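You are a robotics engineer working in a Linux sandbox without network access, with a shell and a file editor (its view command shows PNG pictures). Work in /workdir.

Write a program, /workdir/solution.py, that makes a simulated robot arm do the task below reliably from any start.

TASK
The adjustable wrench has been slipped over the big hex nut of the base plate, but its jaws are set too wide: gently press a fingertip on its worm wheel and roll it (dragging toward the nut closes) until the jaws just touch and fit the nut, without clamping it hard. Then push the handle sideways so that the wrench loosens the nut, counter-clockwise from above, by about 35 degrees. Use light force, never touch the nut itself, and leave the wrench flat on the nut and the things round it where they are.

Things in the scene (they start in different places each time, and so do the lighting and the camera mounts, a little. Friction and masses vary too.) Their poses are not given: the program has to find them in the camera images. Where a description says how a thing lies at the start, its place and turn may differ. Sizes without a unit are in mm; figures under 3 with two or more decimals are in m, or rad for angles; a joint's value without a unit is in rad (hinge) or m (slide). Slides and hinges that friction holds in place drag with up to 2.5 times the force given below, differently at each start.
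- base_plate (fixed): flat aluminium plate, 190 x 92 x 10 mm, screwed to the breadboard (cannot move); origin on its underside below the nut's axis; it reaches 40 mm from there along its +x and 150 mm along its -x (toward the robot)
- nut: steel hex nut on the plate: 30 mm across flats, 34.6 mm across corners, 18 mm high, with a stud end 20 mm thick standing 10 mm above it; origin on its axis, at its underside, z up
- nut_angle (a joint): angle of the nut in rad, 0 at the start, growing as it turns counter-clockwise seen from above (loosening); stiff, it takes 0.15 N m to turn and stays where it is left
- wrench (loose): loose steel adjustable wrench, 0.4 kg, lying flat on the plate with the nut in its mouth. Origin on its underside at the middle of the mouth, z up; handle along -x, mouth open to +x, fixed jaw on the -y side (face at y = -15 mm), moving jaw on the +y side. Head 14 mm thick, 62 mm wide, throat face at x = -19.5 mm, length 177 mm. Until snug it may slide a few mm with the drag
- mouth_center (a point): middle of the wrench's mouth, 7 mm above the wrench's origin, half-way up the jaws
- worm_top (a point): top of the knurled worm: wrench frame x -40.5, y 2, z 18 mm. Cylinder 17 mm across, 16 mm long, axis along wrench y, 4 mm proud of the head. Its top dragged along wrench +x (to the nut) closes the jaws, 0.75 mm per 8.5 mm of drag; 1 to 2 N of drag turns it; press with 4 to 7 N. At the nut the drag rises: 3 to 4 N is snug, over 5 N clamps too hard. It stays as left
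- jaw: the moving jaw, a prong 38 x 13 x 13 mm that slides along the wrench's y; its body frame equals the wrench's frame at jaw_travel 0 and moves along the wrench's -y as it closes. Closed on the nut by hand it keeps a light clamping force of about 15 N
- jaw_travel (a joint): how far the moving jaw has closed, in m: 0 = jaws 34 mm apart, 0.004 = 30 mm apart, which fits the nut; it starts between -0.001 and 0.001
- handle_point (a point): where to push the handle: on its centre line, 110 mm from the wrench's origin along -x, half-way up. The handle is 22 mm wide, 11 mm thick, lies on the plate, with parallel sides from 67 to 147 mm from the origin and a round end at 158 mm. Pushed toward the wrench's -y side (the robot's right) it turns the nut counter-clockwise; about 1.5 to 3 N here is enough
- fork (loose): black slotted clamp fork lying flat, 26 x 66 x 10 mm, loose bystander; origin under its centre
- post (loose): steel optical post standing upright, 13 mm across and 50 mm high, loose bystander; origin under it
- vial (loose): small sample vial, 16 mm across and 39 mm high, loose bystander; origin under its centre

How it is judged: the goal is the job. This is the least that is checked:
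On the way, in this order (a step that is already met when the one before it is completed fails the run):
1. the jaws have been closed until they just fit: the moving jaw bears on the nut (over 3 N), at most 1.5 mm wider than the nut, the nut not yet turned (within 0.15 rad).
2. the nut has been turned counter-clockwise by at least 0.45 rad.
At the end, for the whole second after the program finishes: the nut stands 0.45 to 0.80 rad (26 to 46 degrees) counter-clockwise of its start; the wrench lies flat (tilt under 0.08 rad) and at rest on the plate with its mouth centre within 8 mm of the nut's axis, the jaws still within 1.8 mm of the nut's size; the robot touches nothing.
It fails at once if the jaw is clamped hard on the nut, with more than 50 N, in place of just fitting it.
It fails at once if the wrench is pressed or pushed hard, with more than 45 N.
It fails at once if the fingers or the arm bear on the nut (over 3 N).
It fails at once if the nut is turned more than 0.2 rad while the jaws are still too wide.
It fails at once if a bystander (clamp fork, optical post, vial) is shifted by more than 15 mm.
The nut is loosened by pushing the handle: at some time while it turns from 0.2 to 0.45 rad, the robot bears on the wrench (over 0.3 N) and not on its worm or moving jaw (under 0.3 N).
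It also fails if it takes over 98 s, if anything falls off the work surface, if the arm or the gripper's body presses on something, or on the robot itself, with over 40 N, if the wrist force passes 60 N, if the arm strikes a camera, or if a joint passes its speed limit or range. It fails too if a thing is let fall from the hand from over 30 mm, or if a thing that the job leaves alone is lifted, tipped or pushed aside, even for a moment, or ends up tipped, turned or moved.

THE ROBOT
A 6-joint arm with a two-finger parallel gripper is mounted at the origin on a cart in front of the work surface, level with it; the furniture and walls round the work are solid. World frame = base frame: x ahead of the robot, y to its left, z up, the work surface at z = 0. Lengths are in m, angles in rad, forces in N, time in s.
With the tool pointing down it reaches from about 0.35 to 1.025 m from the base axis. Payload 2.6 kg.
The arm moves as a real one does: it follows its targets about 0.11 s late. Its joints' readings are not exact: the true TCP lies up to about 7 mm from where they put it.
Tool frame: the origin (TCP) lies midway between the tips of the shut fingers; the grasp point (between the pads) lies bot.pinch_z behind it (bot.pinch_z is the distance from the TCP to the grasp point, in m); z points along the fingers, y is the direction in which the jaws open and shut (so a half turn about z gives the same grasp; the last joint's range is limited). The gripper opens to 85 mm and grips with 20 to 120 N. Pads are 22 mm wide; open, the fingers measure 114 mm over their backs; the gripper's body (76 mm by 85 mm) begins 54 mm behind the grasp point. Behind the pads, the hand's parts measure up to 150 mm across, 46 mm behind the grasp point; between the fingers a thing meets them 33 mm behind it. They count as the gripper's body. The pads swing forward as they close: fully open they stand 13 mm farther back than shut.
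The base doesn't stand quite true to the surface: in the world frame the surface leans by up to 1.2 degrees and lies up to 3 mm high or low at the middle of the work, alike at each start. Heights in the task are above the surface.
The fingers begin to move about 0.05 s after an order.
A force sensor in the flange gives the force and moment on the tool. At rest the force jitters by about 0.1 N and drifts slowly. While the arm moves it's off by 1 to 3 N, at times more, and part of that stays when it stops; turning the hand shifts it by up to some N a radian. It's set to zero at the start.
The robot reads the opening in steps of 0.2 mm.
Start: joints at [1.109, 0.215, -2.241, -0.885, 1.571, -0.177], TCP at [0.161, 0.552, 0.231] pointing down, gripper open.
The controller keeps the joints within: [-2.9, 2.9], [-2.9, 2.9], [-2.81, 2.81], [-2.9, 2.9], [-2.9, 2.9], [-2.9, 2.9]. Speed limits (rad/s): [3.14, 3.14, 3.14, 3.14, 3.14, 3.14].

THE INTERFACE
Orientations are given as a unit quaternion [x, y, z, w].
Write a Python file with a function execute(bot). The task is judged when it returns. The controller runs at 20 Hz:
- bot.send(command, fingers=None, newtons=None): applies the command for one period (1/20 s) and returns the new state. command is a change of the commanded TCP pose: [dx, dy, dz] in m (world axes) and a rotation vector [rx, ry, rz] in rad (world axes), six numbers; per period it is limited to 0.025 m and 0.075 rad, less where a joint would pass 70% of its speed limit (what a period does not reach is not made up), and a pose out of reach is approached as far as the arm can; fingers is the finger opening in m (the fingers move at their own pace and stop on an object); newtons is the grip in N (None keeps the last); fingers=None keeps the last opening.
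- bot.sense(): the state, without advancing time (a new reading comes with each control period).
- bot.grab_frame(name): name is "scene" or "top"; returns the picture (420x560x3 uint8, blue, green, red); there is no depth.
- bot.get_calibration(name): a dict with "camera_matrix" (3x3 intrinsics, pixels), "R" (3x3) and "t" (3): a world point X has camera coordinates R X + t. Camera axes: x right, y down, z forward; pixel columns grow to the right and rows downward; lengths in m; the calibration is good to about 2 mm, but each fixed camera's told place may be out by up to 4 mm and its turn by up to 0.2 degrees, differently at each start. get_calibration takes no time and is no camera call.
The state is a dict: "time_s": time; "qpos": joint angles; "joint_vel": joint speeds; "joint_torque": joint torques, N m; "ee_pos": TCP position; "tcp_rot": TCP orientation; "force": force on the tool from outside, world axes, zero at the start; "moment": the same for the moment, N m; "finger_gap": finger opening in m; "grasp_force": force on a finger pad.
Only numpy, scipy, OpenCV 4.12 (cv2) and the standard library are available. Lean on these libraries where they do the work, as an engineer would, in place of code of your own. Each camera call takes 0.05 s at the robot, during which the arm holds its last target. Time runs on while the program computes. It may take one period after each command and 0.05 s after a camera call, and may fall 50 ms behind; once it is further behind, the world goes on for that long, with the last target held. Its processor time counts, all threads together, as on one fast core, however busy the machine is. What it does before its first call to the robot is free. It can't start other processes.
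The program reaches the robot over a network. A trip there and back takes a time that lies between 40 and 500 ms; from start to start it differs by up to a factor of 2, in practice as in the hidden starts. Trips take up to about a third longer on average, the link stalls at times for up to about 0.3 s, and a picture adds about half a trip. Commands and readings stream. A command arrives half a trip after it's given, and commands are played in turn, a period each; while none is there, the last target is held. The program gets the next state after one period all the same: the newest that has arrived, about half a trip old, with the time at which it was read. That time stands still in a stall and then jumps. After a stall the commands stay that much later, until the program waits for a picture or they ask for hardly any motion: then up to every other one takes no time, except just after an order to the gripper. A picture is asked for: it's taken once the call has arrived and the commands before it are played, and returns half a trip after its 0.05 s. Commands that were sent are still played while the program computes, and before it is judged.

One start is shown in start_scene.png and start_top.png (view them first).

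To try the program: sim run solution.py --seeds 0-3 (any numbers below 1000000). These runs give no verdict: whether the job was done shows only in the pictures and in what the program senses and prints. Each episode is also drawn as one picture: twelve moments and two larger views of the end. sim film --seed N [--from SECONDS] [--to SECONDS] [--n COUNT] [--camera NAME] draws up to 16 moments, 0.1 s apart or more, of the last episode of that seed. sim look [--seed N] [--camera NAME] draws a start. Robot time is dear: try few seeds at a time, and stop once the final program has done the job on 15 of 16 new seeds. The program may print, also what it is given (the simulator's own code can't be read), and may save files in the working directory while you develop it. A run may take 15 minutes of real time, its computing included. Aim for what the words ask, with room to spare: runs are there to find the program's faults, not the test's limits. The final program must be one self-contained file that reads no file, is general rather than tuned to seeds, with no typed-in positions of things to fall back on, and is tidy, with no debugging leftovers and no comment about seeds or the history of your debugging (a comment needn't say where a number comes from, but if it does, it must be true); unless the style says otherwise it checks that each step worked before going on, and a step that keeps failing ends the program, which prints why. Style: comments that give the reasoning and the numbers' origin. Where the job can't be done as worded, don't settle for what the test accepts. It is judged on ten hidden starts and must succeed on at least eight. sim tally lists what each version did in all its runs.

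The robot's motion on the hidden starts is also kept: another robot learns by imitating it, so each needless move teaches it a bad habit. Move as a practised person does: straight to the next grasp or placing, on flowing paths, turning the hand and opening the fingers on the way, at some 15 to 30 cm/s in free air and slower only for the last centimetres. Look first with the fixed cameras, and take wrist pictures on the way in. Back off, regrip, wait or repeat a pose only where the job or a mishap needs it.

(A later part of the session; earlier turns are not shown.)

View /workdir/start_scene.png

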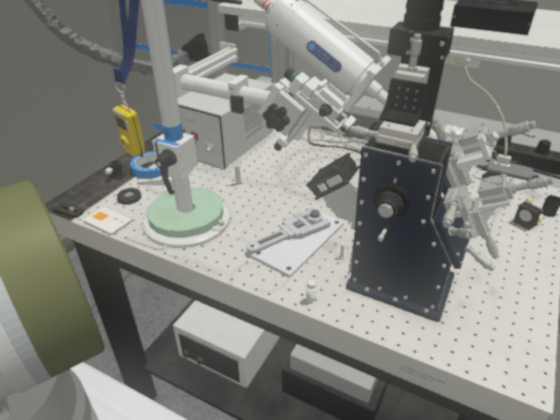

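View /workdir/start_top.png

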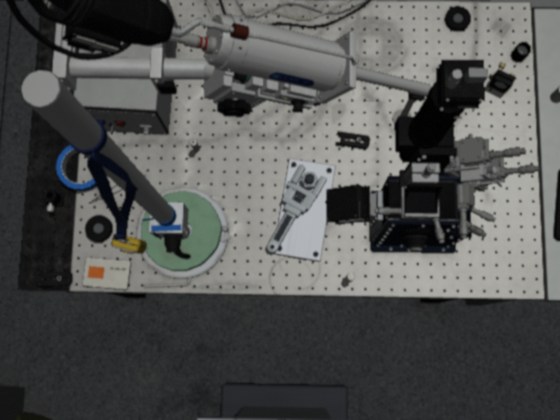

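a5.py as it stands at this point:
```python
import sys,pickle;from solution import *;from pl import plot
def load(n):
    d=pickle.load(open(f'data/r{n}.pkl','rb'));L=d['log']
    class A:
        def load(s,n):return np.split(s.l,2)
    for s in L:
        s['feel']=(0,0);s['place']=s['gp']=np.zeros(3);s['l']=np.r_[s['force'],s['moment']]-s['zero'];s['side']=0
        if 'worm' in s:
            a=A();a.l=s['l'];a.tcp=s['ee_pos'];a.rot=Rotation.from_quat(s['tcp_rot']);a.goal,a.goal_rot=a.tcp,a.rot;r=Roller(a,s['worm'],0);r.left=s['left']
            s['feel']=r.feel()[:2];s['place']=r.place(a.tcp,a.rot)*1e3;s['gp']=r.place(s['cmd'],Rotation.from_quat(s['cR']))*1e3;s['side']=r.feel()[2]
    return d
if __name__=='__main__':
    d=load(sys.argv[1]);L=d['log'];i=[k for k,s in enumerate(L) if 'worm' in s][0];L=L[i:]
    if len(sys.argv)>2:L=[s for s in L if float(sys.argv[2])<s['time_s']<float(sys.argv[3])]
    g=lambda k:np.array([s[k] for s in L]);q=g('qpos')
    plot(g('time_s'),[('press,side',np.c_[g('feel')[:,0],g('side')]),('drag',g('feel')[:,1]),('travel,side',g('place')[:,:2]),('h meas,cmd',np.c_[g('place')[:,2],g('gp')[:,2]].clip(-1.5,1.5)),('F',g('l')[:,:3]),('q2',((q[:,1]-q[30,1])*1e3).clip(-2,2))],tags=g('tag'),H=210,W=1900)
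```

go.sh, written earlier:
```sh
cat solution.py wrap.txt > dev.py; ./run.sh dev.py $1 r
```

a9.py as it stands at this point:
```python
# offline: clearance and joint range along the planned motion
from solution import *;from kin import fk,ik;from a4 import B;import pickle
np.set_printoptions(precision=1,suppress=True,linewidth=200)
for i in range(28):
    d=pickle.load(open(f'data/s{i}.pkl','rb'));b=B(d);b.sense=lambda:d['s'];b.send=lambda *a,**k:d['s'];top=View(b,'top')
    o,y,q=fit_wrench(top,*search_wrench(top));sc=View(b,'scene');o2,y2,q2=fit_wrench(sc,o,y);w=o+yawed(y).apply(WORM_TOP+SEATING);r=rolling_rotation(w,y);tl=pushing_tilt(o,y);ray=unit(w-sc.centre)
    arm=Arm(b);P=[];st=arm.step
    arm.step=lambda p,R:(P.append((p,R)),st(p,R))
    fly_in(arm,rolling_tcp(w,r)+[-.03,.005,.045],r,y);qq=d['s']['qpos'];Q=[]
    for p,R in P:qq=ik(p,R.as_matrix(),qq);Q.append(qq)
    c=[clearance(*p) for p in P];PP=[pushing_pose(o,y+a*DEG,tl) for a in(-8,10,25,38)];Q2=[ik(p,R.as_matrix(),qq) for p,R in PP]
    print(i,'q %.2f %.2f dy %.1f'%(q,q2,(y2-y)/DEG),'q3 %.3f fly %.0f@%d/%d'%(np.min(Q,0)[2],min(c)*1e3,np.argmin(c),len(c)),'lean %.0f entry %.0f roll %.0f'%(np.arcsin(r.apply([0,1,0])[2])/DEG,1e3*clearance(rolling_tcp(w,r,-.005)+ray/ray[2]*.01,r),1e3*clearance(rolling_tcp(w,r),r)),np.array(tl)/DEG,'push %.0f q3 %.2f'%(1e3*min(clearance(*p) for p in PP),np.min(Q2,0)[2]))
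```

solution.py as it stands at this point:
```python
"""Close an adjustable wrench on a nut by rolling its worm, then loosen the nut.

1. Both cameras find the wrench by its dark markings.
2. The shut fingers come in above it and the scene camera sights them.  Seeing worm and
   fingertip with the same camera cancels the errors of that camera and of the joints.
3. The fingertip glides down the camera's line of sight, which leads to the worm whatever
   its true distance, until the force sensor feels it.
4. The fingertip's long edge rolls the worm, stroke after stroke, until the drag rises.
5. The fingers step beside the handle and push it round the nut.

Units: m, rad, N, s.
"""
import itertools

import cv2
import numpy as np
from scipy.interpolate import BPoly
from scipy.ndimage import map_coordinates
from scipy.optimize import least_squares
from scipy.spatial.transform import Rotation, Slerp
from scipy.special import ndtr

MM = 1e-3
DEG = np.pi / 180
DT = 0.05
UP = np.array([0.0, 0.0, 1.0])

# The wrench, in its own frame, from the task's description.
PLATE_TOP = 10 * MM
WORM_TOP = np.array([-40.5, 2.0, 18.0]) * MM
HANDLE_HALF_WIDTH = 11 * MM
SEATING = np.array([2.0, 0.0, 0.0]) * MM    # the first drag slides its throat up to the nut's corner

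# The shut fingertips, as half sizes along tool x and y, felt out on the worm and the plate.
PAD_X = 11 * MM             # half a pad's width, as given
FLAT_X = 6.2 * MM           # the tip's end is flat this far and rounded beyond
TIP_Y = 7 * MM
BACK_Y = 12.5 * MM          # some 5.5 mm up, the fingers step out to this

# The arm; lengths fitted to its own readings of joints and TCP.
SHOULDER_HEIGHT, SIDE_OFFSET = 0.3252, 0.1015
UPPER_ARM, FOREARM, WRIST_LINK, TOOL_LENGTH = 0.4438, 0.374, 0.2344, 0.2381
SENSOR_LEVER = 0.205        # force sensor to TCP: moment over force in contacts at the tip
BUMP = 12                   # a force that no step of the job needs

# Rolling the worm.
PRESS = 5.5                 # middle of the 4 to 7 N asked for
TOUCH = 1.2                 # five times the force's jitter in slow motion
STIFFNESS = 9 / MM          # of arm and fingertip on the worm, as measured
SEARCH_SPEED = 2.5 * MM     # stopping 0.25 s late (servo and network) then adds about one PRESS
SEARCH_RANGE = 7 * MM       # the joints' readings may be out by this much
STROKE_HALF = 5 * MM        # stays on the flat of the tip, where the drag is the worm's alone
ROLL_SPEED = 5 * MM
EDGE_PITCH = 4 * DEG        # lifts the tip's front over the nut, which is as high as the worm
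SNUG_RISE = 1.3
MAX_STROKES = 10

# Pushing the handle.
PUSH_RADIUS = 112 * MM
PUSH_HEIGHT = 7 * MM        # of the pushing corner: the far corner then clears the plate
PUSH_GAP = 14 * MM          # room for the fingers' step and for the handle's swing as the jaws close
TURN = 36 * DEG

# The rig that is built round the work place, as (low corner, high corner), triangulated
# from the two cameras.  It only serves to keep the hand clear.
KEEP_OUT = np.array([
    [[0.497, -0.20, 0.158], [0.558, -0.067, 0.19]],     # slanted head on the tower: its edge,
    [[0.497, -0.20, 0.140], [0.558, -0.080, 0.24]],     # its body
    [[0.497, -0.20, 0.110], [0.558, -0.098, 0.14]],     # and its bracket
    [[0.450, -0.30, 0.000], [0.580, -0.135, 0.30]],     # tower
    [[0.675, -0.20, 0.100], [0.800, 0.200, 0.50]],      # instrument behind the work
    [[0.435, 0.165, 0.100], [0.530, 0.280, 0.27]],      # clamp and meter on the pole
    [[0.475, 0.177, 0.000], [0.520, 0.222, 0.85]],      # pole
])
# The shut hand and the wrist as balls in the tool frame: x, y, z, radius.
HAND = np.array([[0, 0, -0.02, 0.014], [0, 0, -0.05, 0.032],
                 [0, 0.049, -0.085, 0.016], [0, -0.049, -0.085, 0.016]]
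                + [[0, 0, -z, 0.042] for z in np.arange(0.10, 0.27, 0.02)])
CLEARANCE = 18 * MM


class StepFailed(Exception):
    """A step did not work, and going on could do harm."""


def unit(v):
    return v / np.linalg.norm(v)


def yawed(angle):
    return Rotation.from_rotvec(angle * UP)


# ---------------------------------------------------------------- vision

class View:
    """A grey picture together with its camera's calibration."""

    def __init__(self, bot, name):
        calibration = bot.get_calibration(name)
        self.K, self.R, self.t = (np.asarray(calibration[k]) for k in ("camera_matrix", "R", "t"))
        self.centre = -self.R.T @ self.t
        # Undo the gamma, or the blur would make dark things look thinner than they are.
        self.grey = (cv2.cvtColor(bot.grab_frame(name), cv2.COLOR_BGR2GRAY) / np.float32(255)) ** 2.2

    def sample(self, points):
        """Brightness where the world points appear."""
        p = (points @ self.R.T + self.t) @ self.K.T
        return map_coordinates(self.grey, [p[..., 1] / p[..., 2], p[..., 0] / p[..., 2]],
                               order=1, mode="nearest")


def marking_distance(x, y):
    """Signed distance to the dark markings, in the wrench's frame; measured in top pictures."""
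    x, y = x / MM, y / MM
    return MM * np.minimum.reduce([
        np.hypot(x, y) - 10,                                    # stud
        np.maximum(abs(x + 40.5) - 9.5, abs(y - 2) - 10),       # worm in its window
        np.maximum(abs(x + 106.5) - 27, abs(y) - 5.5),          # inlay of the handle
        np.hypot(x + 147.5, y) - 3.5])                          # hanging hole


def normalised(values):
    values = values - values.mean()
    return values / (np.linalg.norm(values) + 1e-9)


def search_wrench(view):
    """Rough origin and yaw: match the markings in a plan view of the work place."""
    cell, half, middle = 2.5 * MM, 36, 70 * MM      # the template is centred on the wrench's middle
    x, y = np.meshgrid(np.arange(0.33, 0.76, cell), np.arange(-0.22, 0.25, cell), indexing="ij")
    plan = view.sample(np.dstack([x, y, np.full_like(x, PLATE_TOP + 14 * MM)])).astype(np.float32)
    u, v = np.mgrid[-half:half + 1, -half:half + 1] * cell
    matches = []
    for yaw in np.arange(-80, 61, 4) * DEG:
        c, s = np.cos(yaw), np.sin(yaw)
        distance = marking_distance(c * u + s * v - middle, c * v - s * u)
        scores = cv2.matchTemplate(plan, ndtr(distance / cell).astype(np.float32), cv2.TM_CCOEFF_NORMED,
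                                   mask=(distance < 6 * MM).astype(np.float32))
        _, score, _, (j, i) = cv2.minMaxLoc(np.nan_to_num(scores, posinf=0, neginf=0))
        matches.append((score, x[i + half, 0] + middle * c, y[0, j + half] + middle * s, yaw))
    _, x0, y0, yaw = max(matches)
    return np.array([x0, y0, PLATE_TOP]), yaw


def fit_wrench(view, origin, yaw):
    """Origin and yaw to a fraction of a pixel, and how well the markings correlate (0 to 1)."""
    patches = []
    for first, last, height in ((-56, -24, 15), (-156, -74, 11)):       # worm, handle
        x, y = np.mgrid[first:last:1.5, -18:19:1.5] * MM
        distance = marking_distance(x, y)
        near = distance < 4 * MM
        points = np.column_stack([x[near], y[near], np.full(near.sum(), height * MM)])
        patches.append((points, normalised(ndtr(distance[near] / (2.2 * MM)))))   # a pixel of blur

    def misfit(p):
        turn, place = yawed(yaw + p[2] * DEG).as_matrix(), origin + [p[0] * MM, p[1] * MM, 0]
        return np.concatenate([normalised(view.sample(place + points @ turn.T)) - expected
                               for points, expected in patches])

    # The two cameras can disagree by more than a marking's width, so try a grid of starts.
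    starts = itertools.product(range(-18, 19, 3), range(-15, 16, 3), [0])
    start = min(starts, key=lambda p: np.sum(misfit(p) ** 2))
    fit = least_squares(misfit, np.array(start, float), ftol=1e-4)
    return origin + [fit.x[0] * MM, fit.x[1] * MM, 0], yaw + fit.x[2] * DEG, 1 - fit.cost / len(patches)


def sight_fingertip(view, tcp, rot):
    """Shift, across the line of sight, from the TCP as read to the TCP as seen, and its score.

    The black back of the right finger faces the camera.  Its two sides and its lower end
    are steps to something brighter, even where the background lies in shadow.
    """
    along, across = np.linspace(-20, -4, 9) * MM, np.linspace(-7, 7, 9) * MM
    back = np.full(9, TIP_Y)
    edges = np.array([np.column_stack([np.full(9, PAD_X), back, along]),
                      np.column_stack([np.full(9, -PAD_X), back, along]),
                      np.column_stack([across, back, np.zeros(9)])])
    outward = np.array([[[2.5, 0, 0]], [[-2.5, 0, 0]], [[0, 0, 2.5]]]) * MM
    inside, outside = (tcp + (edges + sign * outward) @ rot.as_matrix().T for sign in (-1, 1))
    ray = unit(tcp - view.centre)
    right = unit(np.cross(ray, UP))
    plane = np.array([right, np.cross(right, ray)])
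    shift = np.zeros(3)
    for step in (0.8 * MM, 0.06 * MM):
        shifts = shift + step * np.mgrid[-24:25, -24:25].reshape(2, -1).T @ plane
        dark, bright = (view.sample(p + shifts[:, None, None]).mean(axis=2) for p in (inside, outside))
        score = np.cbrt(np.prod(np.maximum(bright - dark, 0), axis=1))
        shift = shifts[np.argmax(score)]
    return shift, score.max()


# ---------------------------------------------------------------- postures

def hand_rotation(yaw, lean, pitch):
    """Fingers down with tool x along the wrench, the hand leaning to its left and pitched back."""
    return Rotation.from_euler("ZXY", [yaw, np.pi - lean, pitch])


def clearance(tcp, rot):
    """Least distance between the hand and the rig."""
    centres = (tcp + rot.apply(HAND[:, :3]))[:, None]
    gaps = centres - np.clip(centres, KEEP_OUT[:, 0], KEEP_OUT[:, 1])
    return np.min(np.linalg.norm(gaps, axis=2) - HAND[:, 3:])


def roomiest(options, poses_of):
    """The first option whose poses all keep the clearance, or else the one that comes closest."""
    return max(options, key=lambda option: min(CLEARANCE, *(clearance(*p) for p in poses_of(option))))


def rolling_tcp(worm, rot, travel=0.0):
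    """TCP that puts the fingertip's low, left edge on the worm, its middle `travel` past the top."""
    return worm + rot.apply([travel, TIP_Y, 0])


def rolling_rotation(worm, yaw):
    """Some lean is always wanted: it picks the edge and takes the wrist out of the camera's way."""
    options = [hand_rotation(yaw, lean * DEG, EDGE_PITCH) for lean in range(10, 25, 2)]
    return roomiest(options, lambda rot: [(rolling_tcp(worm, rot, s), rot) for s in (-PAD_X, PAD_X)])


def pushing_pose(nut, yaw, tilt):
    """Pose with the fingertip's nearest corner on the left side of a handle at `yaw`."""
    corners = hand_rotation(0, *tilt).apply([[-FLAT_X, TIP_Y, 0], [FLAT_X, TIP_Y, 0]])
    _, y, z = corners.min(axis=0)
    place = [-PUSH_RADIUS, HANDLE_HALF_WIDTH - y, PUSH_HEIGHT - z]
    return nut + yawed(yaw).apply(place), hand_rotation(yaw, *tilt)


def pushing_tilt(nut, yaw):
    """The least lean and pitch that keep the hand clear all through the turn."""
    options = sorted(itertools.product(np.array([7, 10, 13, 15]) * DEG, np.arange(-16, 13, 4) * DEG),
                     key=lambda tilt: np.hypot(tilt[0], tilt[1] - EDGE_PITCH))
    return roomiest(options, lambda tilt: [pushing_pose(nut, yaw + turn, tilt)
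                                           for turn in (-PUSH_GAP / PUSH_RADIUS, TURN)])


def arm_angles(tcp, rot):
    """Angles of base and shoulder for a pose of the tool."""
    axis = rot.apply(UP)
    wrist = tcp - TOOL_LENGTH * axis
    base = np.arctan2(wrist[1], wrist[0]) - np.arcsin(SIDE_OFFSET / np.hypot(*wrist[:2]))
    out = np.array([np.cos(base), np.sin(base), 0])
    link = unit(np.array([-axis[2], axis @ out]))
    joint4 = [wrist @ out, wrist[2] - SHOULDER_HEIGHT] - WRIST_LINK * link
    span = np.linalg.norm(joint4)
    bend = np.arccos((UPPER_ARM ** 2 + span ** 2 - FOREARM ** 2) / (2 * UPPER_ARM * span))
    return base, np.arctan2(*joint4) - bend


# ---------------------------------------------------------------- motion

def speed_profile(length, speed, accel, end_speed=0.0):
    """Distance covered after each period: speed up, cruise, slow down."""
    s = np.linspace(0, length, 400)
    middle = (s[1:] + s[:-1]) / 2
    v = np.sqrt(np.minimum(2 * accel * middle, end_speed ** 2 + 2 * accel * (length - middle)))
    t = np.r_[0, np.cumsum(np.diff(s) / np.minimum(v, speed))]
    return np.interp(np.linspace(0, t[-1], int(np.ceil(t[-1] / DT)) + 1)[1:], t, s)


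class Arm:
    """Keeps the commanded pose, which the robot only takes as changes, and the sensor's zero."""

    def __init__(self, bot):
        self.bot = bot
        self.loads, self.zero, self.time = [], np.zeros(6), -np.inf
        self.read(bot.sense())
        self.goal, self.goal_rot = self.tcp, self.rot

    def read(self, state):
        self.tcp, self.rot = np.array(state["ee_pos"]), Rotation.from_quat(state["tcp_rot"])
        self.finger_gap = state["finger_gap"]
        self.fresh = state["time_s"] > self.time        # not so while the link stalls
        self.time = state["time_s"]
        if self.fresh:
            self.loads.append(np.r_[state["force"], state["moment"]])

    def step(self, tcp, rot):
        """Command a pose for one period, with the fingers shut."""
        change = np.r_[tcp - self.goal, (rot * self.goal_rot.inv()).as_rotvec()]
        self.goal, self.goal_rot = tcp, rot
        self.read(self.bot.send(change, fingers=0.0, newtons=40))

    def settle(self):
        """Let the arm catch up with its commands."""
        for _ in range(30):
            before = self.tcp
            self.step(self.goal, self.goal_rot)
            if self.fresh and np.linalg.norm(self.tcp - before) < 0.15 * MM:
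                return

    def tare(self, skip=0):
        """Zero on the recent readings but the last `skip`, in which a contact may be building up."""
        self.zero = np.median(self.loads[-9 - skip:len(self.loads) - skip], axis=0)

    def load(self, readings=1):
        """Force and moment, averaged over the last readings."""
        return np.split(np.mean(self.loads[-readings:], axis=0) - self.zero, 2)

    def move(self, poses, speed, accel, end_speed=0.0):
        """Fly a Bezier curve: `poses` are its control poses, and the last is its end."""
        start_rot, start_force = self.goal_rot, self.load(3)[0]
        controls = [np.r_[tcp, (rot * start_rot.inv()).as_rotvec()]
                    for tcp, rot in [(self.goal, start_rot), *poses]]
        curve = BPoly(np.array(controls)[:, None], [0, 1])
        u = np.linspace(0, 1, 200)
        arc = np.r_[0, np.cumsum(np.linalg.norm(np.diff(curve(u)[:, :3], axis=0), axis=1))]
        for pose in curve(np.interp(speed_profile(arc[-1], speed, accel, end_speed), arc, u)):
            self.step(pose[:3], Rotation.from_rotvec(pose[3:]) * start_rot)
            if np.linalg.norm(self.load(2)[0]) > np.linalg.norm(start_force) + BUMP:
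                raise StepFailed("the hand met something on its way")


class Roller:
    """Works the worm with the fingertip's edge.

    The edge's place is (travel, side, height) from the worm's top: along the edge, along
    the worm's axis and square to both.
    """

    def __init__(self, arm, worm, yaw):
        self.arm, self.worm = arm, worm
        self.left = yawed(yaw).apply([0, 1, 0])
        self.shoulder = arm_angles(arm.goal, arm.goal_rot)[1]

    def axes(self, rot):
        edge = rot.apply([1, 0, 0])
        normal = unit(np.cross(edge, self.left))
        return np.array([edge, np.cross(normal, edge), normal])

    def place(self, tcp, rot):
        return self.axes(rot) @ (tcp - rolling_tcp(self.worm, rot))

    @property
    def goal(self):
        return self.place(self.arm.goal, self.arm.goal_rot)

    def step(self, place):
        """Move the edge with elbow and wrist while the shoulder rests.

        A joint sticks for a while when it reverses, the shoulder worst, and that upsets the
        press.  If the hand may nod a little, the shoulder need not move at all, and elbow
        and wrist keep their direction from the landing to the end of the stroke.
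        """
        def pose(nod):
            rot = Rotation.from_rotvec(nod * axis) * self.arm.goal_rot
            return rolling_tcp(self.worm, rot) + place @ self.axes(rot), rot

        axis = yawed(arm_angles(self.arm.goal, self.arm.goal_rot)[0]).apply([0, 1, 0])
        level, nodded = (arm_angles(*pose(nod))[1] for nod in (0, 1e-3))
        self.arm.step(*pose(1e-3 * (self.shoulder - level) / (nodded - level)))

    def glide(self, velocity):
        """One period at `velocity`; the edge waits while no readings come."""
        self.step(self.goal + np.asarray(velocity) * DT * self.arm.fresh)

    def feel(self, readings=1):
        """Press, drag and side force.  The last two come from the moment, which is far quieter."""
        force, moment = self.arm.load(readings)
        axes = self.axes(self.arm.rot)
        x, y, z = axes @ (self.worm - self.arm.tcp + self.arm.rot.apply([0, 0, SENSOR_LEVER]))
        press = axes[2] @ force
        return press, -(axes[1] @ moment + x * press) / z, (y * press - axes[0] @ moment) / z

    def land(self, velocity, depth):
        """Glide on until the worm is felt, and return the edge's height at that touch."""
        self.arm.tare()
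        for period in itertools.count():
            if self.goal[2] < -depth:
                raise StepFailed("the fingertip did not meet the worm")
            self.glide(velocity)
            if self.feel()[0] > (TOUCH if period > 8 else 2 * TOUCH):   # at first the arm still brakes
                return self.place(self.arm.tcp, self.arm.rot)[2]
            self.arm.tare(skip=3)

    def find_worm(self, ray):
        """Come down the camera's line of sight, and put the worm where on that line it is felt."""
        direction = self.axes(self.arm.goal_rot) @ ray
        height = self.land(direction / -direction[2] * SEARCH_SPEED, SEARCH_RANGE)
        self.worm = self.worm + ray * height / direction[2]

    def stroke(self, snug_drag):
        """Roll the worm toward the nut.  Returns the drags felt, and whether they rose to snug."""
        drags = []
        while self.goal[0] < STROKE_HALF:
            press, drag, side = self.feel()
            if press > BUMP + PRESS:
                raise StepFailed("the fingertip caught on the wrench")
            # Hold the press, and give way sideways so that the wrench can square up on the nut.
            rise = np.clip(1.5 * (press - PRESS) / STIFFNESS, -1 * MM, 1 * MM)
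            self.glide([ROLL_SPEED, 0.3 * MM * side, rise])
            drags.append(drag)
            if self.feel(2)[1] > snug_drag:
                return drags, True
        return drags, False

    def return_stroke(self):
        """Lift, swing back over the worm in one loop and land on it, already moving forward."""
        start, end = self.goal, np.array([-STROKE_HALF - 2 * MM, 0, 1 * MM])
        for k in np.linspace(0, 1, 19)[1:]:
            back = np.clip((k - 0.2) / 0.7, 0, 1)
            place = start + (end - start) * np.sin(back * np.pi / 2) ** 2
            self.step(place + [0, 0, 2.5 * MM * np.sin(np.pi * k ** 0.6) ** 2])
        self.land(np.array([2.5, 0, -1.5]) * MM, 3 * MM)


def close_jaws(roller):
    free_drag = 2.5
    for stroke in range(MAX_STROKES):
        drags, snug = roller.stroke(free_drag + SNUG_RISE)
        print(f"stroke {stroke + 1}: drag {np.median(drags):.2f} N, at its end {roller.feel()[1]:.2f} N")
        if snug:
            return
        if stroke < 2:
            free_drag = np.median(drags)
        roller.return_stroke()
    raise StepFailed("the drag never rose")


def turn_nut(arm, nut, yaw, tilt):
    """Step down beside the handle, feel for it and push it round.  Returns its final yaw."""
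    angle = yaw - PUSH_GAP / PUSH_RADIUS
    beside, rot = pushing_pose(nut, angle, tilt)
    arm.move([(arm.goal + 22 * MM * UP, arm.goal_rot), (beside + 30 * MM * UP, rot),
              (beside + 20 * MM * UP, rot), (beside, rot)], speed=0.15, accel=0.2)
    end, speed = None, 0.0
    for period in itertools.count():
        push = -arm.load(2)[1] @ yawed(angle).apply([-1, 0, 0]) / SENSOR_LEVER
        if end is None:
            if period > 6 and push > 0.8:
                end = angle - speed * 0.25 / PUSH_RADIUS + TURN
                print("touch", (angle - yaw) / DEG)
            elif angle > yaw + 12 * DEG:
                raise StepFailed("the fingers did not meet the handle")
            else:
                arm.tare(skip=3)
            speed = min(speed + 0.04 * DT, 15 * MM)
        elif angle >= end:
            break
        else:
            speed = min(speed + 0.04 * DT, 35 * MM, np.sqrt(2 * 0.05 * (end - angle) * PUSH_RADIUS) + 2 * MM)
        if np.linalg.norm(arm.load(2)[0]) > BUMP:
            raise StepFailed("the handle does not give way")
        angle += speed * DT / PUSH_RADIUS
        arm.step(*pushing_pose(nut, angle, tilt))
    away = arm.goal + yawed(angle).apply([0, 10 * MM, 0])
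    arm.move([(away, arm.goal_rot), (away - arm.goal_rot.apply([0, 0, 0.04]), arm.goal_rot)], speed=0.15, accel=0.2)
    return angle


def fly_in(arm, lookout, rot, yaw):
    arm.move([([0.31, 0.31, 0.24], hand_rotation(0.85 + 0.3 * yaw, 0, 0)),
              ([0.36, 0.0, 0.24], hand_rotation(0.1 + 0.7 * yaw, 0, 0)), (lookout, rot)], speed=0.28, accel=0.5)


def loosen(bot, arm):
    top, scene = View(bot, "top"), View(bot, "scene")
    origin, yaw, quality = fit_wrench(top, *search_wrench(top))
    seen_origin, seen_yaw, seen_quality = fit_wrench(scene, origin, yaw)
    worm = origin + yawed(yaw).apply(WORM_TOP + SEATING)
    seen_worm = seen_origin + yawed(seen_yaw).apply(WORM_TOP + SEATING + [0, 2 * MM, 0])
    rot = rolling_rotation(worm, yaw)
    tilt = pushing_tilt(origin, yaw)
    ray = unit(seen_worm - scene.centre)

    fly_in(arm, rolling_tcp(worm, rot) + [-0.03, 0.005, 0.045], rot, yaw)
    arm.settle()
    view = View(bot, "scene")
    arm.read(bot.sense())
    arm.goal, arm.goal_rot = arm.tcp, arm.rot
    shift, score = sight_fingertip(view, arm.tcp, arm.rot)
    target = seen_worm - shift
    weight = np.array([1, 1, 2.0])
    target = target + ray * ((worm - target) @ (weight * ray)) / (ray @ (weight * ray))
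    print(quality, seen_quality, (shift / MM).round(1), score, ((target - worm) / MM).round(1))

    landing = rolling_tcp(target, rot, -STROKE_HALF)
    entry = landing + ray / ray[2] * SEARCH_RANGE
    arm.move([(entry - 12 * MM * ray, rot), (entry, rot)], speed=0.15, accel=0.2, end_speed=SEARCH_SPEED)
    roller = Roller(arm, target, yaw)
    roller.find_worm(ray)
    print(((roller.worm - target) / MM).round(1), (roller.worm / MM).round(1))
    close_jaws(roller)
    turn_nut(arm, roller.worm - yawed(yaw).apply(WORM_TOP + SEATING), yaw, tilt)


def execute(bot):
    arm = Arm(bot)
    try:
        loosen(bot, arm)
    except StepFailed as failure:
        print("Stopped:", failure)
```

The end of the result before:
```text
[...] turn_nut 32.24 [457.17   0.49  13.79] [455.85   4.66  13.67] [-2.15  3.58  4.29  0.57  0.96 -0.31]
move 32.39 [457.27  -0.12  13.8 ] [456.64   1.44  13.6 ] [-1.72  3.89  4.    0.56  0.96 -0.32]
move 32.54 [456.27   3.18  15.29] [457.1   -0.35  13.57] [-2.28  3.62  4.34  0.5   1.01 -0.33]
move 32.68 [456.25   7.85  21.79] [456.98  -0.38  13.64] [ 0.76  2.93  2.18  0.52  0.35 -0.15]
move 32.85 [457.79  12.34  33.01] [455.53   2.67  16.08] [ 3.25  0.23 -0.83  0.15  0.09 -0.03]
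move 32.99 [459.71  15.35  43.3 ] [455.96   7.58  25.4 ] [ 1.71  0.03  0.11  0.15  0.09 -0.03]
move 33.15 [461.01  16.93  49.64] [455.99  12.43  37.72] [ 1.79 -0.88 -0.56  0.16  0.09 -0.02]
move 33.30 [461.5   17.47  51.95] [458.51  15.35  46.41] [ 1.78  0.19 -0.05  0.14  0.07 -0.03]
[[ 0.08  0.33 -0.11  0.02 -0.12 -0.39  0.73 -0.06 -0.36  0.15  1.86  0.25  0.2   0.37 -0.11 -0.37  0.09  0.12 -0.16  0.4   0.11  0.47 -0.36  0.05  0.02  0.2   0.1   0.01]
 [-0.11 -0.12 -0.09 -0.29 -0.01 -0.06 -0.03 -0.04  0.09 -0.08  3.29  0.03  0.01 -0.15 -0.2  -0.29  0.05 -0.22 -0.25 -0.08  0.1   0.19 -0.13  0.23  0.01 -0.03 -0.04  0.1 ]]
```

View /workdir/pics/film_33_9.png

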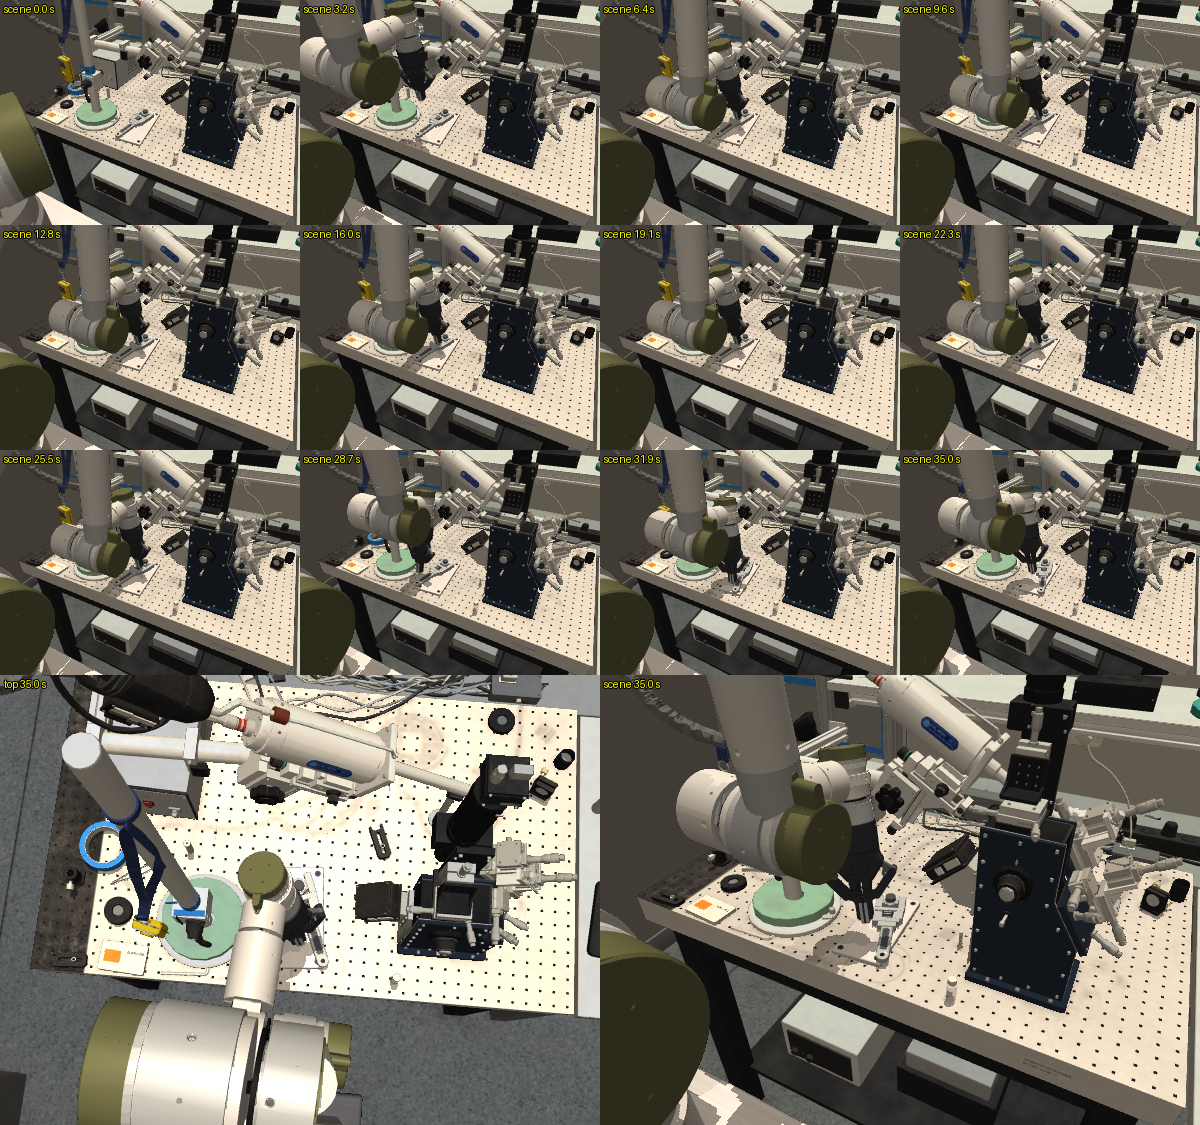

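```bash
cd /workdir; python3 - <<'E'
s=open('solution.py').read()
def rep(a,b):
    global s
    assert a in s,a
    s=s.replace(a,b)
def between(a,b,new):
    global s
    i=s.index(a);j=s.index(b,i) if b else len(s);s=s[:i]+new+s[j:]
rep("def __init__(self, bot, name):","def __init__(self, bot, name, gamma=1.0):")
between("        # Undo the gamma","\n    def sample","        self.grey = (cv2.cvtColor(bot.grab_frame(name), cv2.COLOR_BGR2GRAY) / np.float32(255)) ** gamma\n")
between("# The shut fingertips","# The rig that",'''# Seen from the right, the worm's dark end draws the fit toward the camera by about this much.
WORM_BIAS = np.array([0.0, -1.5, 0.0]) * MM
GOOD_FIT = 0.7              # the markings of a wrench in plain view correlate at 0.9 or more
GOOD_SIGHTING = 0.04        # contrast of the finger's edges, in linear light from 0 to 1

# The shut fingertips, as half sizes along tool x and y.
PAD_X = 11 * MM             # half a pad's width, as given
FLAT_X = 6.2 * MM           # felt out on the worm: the tip's end is flat this far, then rounded
TIP_Y = 7 * MM              # felt out on the plate's edge: 5.5 mm up, the fingers are 5 mm thicker

# The arm; lengths fitted to its own readings of joints and TCP.
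SHOULDER_HEIGHT, SIDE_OFFSET = 0.3252, 0.1015
UPPER_ARM, FOREARM, WRIST_LINK, TOOL_LENGTH = 0.4438, 0.374, 0.2344, 0.2381
SENSOR_LEVER = 0.205        # force sensor to TCP: moment over force in contacts at the tip
LAG_PERIODS = 5             # from a command to the reading of its effect: servo plus network
BUMP = 12                   # a force that no step of the job needs

# Rolling the worm.
PRESS = 5.5                 # middle of the 4 to 7 N asked for
TOUCH = 1.2                 # five times the force's jitter in slow motion
STIFFNESS = 9 / MM          # of the fingertip pressing on the worm, as measured
SEARCH_SPEED = 2.5 * MM     # stopping LAG_PERIODS late then adds about one PRESS
SEARCH_RANGE = 7 * MM       # the joints' readings may be out by this much
STROKE_HALF = 5 * MM        # stays on the flat of the tip, where the drag is the worm's alone
ROLL_SPEED = 5 * MM
EDGE_PITCH = 4 * DEG        # lifts the tip's front over the nut, which is as high as the worm
SNUG_RISE = 1.6             # over the free drag; geared 8.5 to 0.75 it is 18 N at the jaw
SNUG_LEAST = 3.2            # the task calls 3 to 4 N snug
SNUG_STIFFNESS = 1 / MM     # rise of the drag with the travel once the jaws touch, as measured
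MAX_STROKES = 10            # the widest setting needs 57 mm of drag, which is 6 or 7 strokes

# Pushing the handle.
PUSH_RADIUS = 112 * MM
PUSH_HEIGHT = 8 * MM        # the tip meets the 11 mm handle; the thicker part above passes over it
PUSH_GAP = 14 * MM          # room for that thicker part and for the handle's swing as the jaws close
PUSH_TOUCH = 0.7            # half of the least force that turns the nut
TURN = 36.5 * DEG           # 35 degrees, and the give of fingers and jaws

''')
rep("nut's corner\n\n# Seen","nut's corner\n\n# Seen")
rep("    [[0.435, 0.165, 0.100], [0.530, 0.280, 0.27]],      # clamp and meter on the pole\n","    [[0.430, 0.165, 0.110], [0.460, 0.280, 0.27]],      # lever and meter in front of the pole\n    [[0.460, 0.168, 0.130], [0.530, 0.230, 0.23]],      # clamp on the pole\n")
between("def rolling_rotation","def pushing_pose",'''def rolling_rotation(worm, yaw, ray):
    """Some lean is always wanted: it picks the edge and takes the wrist out of the camera's way."""
    options = [hand_rotation(yaw, lean * DEG, pitch)
               for pitch in (EDGE_PITCH, 2 * EDGE_PITCH) for lean in range(10, 25, 2)]
    entry = worm + ray / ray[2] * SEARCH_RANGE
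    return roomiest(options, lambda rot: [(rolling_tcp(entry, rot, -STROKE_HALF), rot),
                                          (rolling_tcp(worm, rot, STROKE_HALF), rot)])


''')
rep("CLEARANCE = 18 * MM","CLEARANCE = 15 * MM")
rep("np.array([7, 10, 13, 15]) * DEG","np.arange(3, 16, 3) * DEG")
rep("np.hypot(tilt[0], tilt[1] - EDGE_PITCH)","np.hypot(tilt[0] - 6 * DEG, tilt[1])")
rep('"""The least lean and pitch that keep','"""A slight lean, or the nearest lean and pitch that keep')
between("    def stroke(",None,'''    def stroke(self, snug_drag=np.inf):
        """Roll the worm toward the nut, easing off as the drag nears `snug_drag`.

        Returns the usual drag of the stroke, and whether it ended snug.
        """
        drags, speeds = [], [ROLL_SPEED / 2] * LAG_PERIODS
        for _ in range(int(8 / DT)):
            if self.goal[0] >= STROKE_HALF:
                break
            press, drag, side = self.feel()
            if press > PRESS + BUMP:
                raise StepFailed("the fingertip caught on the wrench")
            if self.feel(3)[1] > snug_drag - 0.2:
                return drag, True
            if press > PRESS / 2:
                drags.append(drag)
            # Should the jaws touch just now, the travel still on its way must not overshoot.
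            coming = SNUG_STIFFNESS * DT * sum(speeds[-LAG_PERIODS:])
            speed = np.clip(7 * (snug_drag - drag - coming) / SNUG_STIFFNESS, 0, ROLL_SPEED)
            if self.arm.fresh:
                speeds.append(speed)
            # Hold the press, and give way sideways so that the wrench can square up on the nut.
            # Both loops take about half a second, twice the lag, so that they do not ring.
            rise = np.clip(2.2 * (press - PRESS) / STIFFNESS, -1.2 * MM, 1.2 * MM)
            self.glide([speed, 0.5 * MM * side, rise])
        if len(drags) < 5:
            raise StepFailed("the fingertip did not stay on the worm")
        return np.median(drags), False

    def swing(self, controls, duration):
        """Lift off backward, so as to add no drag, and go on along a Bezier curve of places."""
        start = self.goal
        curve = BPoly(np.array([start, start + np.array([-2, 0, 2.5]) * MM, *controls])[:, None], [0, 1])
        for place in curve(np.linspace(0, 1, round(duration / DT) + 1)[1:]):
            self.step(place)

    def return_stroke(self):
        """Loop back over the worm and land on it with the joints already running as in the stroke."""
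        velocity = np.array([2.5, -0.5, -1.5]) * MM
        end = np.array([-STROKE_HALF - 1 * MM, 0.3 * MM, 0.7 * MM])
        loop = np.array([[-5, 2.2, 3.3], [-3.5, 2.2, 1.8]]) * MM
        self.swing([*(end + loop), end - 0.24 * velocity, end], 1.2)
        self.land(velocity, 3 * MM)

    def leave(self):
        self.swing([self.goal + np.array([-4, 0, 5]) * MM], 0.3)


# ---------------------------------------------------------------- the job

def locate_wrench(bot):
    """Origin and yaw by the top camera, the same by the scene camera, and where that one is."""
    for _ in range(3):
        top, scene = View(bot, "top"), View(bot, "scene")
        *pose, quality = fit_wrench(top, *search_wrench(top))
        *seen_pose, seen_quality = fit_wrench(scene, *pose)
        if min(quality, seen_quality) > GOOD_FIT:
            return pose, seen_pose, scene.centre
    raise StepFailed("the cameras do not show the wrench")


def fly_in(arm, worm, yaw, rot):
    """Swing round the front of the pole and in to a stop just short of the worm.

    The stop lies toward the middle of the gap between pole and tower, high enough for the
    scene camera to see the fingertip against the bright table.
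    """
    middle = (KEEP_OUT[0, 1, 1] + KEEP_OUT[-1, 0, 1]) / 2
    lookout = rolling_tcp(worm, rot) + [-0.03, 0.4 * (middle - worm[1]), 0.045]
    arm.move([([0.31, 0.31, 0.24], hand_rotation(0.85 + 0.3 * yaw, 0, 0)),
              ([0.34, 0.01, 0.25], hand_rotation(0.1 + 0.7 * yaw, 0, 0)),
              (lookout, rot)], speed=0.28, accel=0.5)


def measure_fingertip(bot, arm):
    """Shift from the TCP as the joints put it to the TCP as the scene camera sees it."""
    for _ in range(3):
        arm.settle()
        view = View(bot, "scene", gamma=2.2)    # with the gamma left in, blur thins a dark finger
        arm.read(bot.sense())
        shift, contrast = sight_fingertip(view, arm.tcp, arm.rot)
        if contrast > GOOD_SIGHTING and arm.finger_gap < 1 * MM:
            # The first reading showed the arm sagging; by now it stands where it was sent.
            arm.goal, arm.goal_rot = arm.tcp, arm.rot
            return shift
    raise StepFailed("the scene camera does not show the shut fingertips")


def reach_worm(bot, arm, pose, seen_pose, eye):
    """Bring the fingertip down on the worm."""
    (origin, yaw), (seen_origin, seen_yaw) = pose, seen_pose
    worm = origin + yawed(yaw).apply(WORM_TOP + SEATING)
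    seen_worm = seen_origin + yawed(seen_yaw).apply(WORM_TOP + SEATING - WORM_BIAS)
    ray = unit(seen_worm - eye)
    rot = rolling_rotation(worm, yaw, ray)
    fly_in(arm, worm, yaw, rot)

    # In the arm's terms the worm lies somewhere on the shifted line of sight.  The likeliest
    # point is the one nearest the top camera's answer, whose height is the best known part.
    target = seen_worm - measure_fingertip(bot, arm)
    weighted = ray * [1, 1, 2]
    target = target + ray * ((worm - target) @ weighted) / (ray @ weighted)
    entry = rolling_tcp(target + ray / ray[2] * SEARCH_RANGE, rot, -STROKE_HALF)
    arm.move([(entry - 6 * MM * ray, rot), (entry, rot)], speed=0.15, accel=0.2, end_speed=SEARCH_SPEED)
    roller = Roller(arm, target, yaw)
    roller.find_worm(ray)
    return roller


def close_jaws(roller):
    """Stroke the worm until the jaws fit.  The first stroke cannot reach the nut: it gives the free drag."""
    free_drag, _ = roller.stroke()
    if not 0.3 < free_drag < 5:
        raise StepFailed(f"the worm does not roll (drag {free_drag:.1f} N)")
    snug_drag = max(free_drag + SNUG_RISE, SNUG_LEAST)
    for strokes in range(2, MAX_STROKES + 1):
        roller.return_stroke()
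        drag, snug = roller.stroke(snug_drag)
        # A whole stroke at a high drag means that the fingertip skids on a worm that has stopped.
        if snug or drag > free_drag + 0.7 * SNUG_RISE:
            print(f"Jaws snug after {strokes} strokes: the drag rose from {free_drag:.1f} to {drag:.1f} N.")
            roller.leave()
            return
    raise StepFailed(f"the jaws are not snug after {MAX_STROKES} strokes")


def push_handle(arm, nut, yaw, tilt):
    """Step down beside the handle, feel for it, push it round the nut and draw back."""
    angle = yaw - PUSH_GAP / PUSH_RADIUS
    beside, rot = pushing_pose(nut, angle, tilt)
    arm.move([(arm.goal + yawed(yaw).apply([-0.012, 0, 0.014]), arm.goal_rot), (beside + 0.03 * UP, rot),
              (beside + 0.02 * UP, rot), (beside, rot)], speed=0.15, accel=0.2)
    end, speed, lift = np.inf, 0.0, 0.0
    for period in itertools.count():
        force, moment = arm.load(2)
        along, left, _ = yawed(angle).as_matrix().T
        if np.linalg.norm(force) > BUMP:
            raise StepFailed("the handle does not give way")
        if angle >= end:
            break
        if end < np.inf:
            limit = min(35 * MM, 2 * MM + np.sqrt(0.1 * (end - angle) * PUSH_RADIUS))
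            # The plate is not quite level: rise with it in place of bearing down on the handle.
            lift = np.clip(lift + 0.4 * MM * DT * (force[2] - np.clip(force[2], -1, 1)), -1.5 * MM, 1.5 * MM)
        else:
            limit = 15 * MM
            if period > 8 and moment @ along / SENSOR_LEVER > PUSH_TOUCH:   # before, the arm still brakes
                end = angle + (arm.goal - arm.tcp) @ left / PUSH_RADIUS + TURN
            elif angle > yaw + 15 * DEG:
                raise StepFailed("the fingers did not meet the handle")
            else:
                arm.tare(skip=3)
        speed = min(speed + 0.04 * DT, limit)
        angle += speed * DT / PUSH_RADIUS
        tcp, rot = pushing_pose(nut, angle, tilt)
        arm.step(tcp + lift * UP, rot)
    arm.move([(arm.goal + 0.012 * left, rot), (arm.goal + 0.03 * left + 0.025 * UP, rot)], speed=0.15, accel=0.2)


def check_turn(bot, arm, seen_pose):
    """Compare the wrench's heading in the scene camera with the one it had at the start."""
    origin, yaw = seen_pose
    arm.settle()
    _, new_yaw, quality = fit_wrench(View(bot, "scene"), origin, yaw + TURN)
    turn = (new_yaw - yaw) / DEG
    if quality < GOOD_FIT:
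        print("The handle was pushed round, but the camera cannot confirm it.")
    elif 27 < turn < 45:
        print(f"Nut loosened: the wrench has turned {turn:.0f} degrees.")
    else:
        raise StepFailed(f"the wrench has turned {turn:.0f} degrees in place of 35")


def execute(bot):
    arm = Arm(bot)
    try:
        pose, seen_pose, eye = locate_wrench(bot)
        origin, yaw = pose
        tilt = pushing_tilt(origin, yaw)
        roller = reach_worm(bot, arm, pose, seen_pose, eye)
        close_jaws(roller)
        push_handle(arm, roller.worm - yawed(yaw).apply(WORM_TOP + SEATING), yaw, tilt)
        check_turn(bot, arm, seen_pose)
    except StepFailed as failure:
        print(f"Stopped: {failure}.")
        for _ in range(15):         # let go of whatever the fingers touch
            arm.step(arm.goal + arm.goal_rot.apply([0, 0, -1 * MM]), arm.goal_rot)
''')
open('solution.py','w').write(s)
t=open('a9.py').read()
t=t.replace("r=rolling_rotation(w,y);tl=pushing_tilt(o,y);ray=unit(w-sc.centre)","ray=unit(w-sc.centre);r=rolling_rotation(w,y,ray);tl=pushing_tilt(o,y)").replace("fly_in(arm,rolling_tcp(w,r)+[-.03,.005,.045],r,y)","fly_in(arm,w,y,r)").replace("*.01,r","*.007,r")
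open('a9.py','w').write(t)
E
cat >> wrap.txt <<'E'
def _spy(name):
    f=globals()[name]
    def g(*a):
        r=f(*a);print('  ',name,(r[0]*1e3).round(1),*['%.3f'%v for v in r[1:]]);return r
    globals()[name]=g
_spy('sight_fingertip');_spy('fit_wrench')
E
sed -i "s/co_name=='step'/co_name in('step','glide')/" wrap.txt
python3 a9.py; sh go.sh 9; python3 a5.py 9
```

View /workdir/pics/z.png

```text
0 q 0.90 0.76 dy -0.1 q3 -2.730 fly 30@56/63 lean 10 entry 18 roll 29 [ 15. -16.] push 16 q3 -2.40
1 q 0.93 0.85 dy -0.0 q3 -2.739 fly 29@56/63 lean 12 entry 15 roll 22 [ 15. -16.] push 11 q3 -2.45
2 q 0.93 0.83 dy -0.0 q3 -2.748 fly 33@44/60 lean 10 entry 51 roll 45 [3. 0.] push 19 q3 -2.60
3 q 0.90 0.94 dy -0.0 q3 -2.706 fly 19@43/65 lean 12 entry 17 roll 26 [15. -4.] push 13 q3 -2.42
4 q 0.96 0.89 dy 0.0 q3 -2.721 fly 22@43/62 lean 10 entry 48 roll 53 [6. 0.] push 24 q3 -2.54
5 q 0.94 0.90 dy -0.1 q3 -2.716 fly 23@43/64 lean 10 entry 33 roll 43 [9. 0.] push 14 q3 -2.46
6 q 0.96 0.87 dy -0.0 q3 -2.702 fly 23@43/63 lean 22 entry 15 roll 21 [15. 12.] push 11 q3 -2.55
7 q 0.93 0.82 dy -0.1 q3 -2.735 fly 29@44/61 lean 10 entry 53 roll 48 [6. 0.] push 22 q3 -2.54
8 q 0.93 0.90 dy 0.0 q3 -2.690 fly 19@42/63 lean 24 entry 15 roll 20 [9. 4.] push 13 q3 -2.57
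9 q 0.96 0.94 dy -0.8 q3 -2.742 fly 31@44/61 lean 10 entry 56 roll 53 [6. 0.] push 19 q3 -2.60
10 q 0.80 0.71 dy -0.0 q3 -2.711 fly 21@43/64 lean 20 entry 16 roll 20 [15. 12.] push 10 q3 -2.53
11 q 0.93 0.83 dy -0.0 q3 -2.748 fly 29@61/62 lean 24 entry 14 roll 19 [12.  8.] push 14 q3 -2.62
12 q 0.87 0.85 dy -0.1 q3 -2.721 fly 21@43/62 lean 10 entry 48 roll 53 [6. 0.] push 22 q3 -2.57
13 q 0.89 0.94 dy -0.6 q3 -2.744 fly 36@44/61 lean 10 entry 38 roll 46 [9. 0.] push 19 q3 -2.58
14 q 0.86 0.84 dy -0.0 q3 -2.751 fly 38@40/61 lean 10 entry 58 roll 51 [6. 0.] push 15 q3 -2.57
15 q 0.95 0.92 dy 0.0 q3 -2.719 fly 27@43/63 lean 16 entry 17 roll 23 [ 15. -16.] push 12 q3 -2.40
16 q 0.90 0.81 dy -0.0 q3 -2.712 fly 20@42/63 lean 10 entry 17 roll 21 [6. 0.] push 14 q3 -2.51
17 q 0.92 0.90 dy -0.6 q3 -2.731 fly 25@43/61 lean 10 entry 49 roll 45 [3. 0.] push 15 q3 -2.55
18 q 0.90 0.83 dy -0.3 q3 -2.703 fly 16@42/64 lean 18 entry 15 roll 18 [15.  0.] push 16 q3 -2.47
19 q 0.91 0.91 dy -0.1 q3 -2.707 fly 14@42/63 lean 10 entry 50 roll 37 [6. 0.] push 24 q3 -2.46
20 q 0.81 0.69 dy -0.0 q3 -2.720 fly 20@43/62 lean 10 entry 57 roll 57 [6. 0.] push 14 q3 -2.50
21 q 0.94 0.88 dy -0.1 q3 -2.702 fly 12@42/63 lean 10 entry 41 roll 29 [6. 0.] push 42 q3 -2.47
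22 q 0.94 0.91 dy -0.2 q3 -2.728 fly 27@45/62 lean 10 entry 39 roll 35 [6. 0.] push 17 q3 -2.48
23 q 0.94 0.93 dy 0.0 q3 -2.765 fly 42@44/60 lean 10 entry 39 roll 43 [6. 0.] push 33 q3 -2.68
24 q 0.96 0.93 dy -0.0 q3 -2.746 fly 34@42/60 lean 10 entry 36 roll 39 [6. 0.] push 40 q3 -2.67
25 q 0.89 0.79 dy -0.2 q3 -2.758 fly 38@44/60 lean 10 entry 52 roll 57 [6. 0.] push 19 q3 -2.65
26 q 0.92 0.85 dy 0.0 q3 -2.734 fly 30@42/61 lean 10 entry 20 roll 23 [6. 0.] push 33 q3 -2.63
27 q 0.95 0.94 dy -0.0 q3 -2.746 fly 33@57/62 lean 16 entry 16 roll 22 [15. 12.] push 8 q3 -2.60
seed 9: ran (37.31 s, 0.28 s of it while the program computed)
  peaks (forces smoothed over 0.04 s; joint_speed as a share of its limit): {'wrist_N': 9.16, 'joint_speed': 0.34}
  printed:
       fit_wrench [577.9  30.4  10. ] -0.204 0.957
       fit_wrench [571.   30.4  10. ] -0.217 0.944
       sight_fingertip [2.5 3.2 5.3] 0.242
    Jaws snug after 6 strokes: the drag rose from 2.2 to 4.1 N.
       fit_wrench [571.   33.5  10. ] 0.417 0.867
    Nut loosened: the wrench has turned 36 degrees.
seed 9 drawn, picture: /workdir/pics/film_34_9.png
1 run
```

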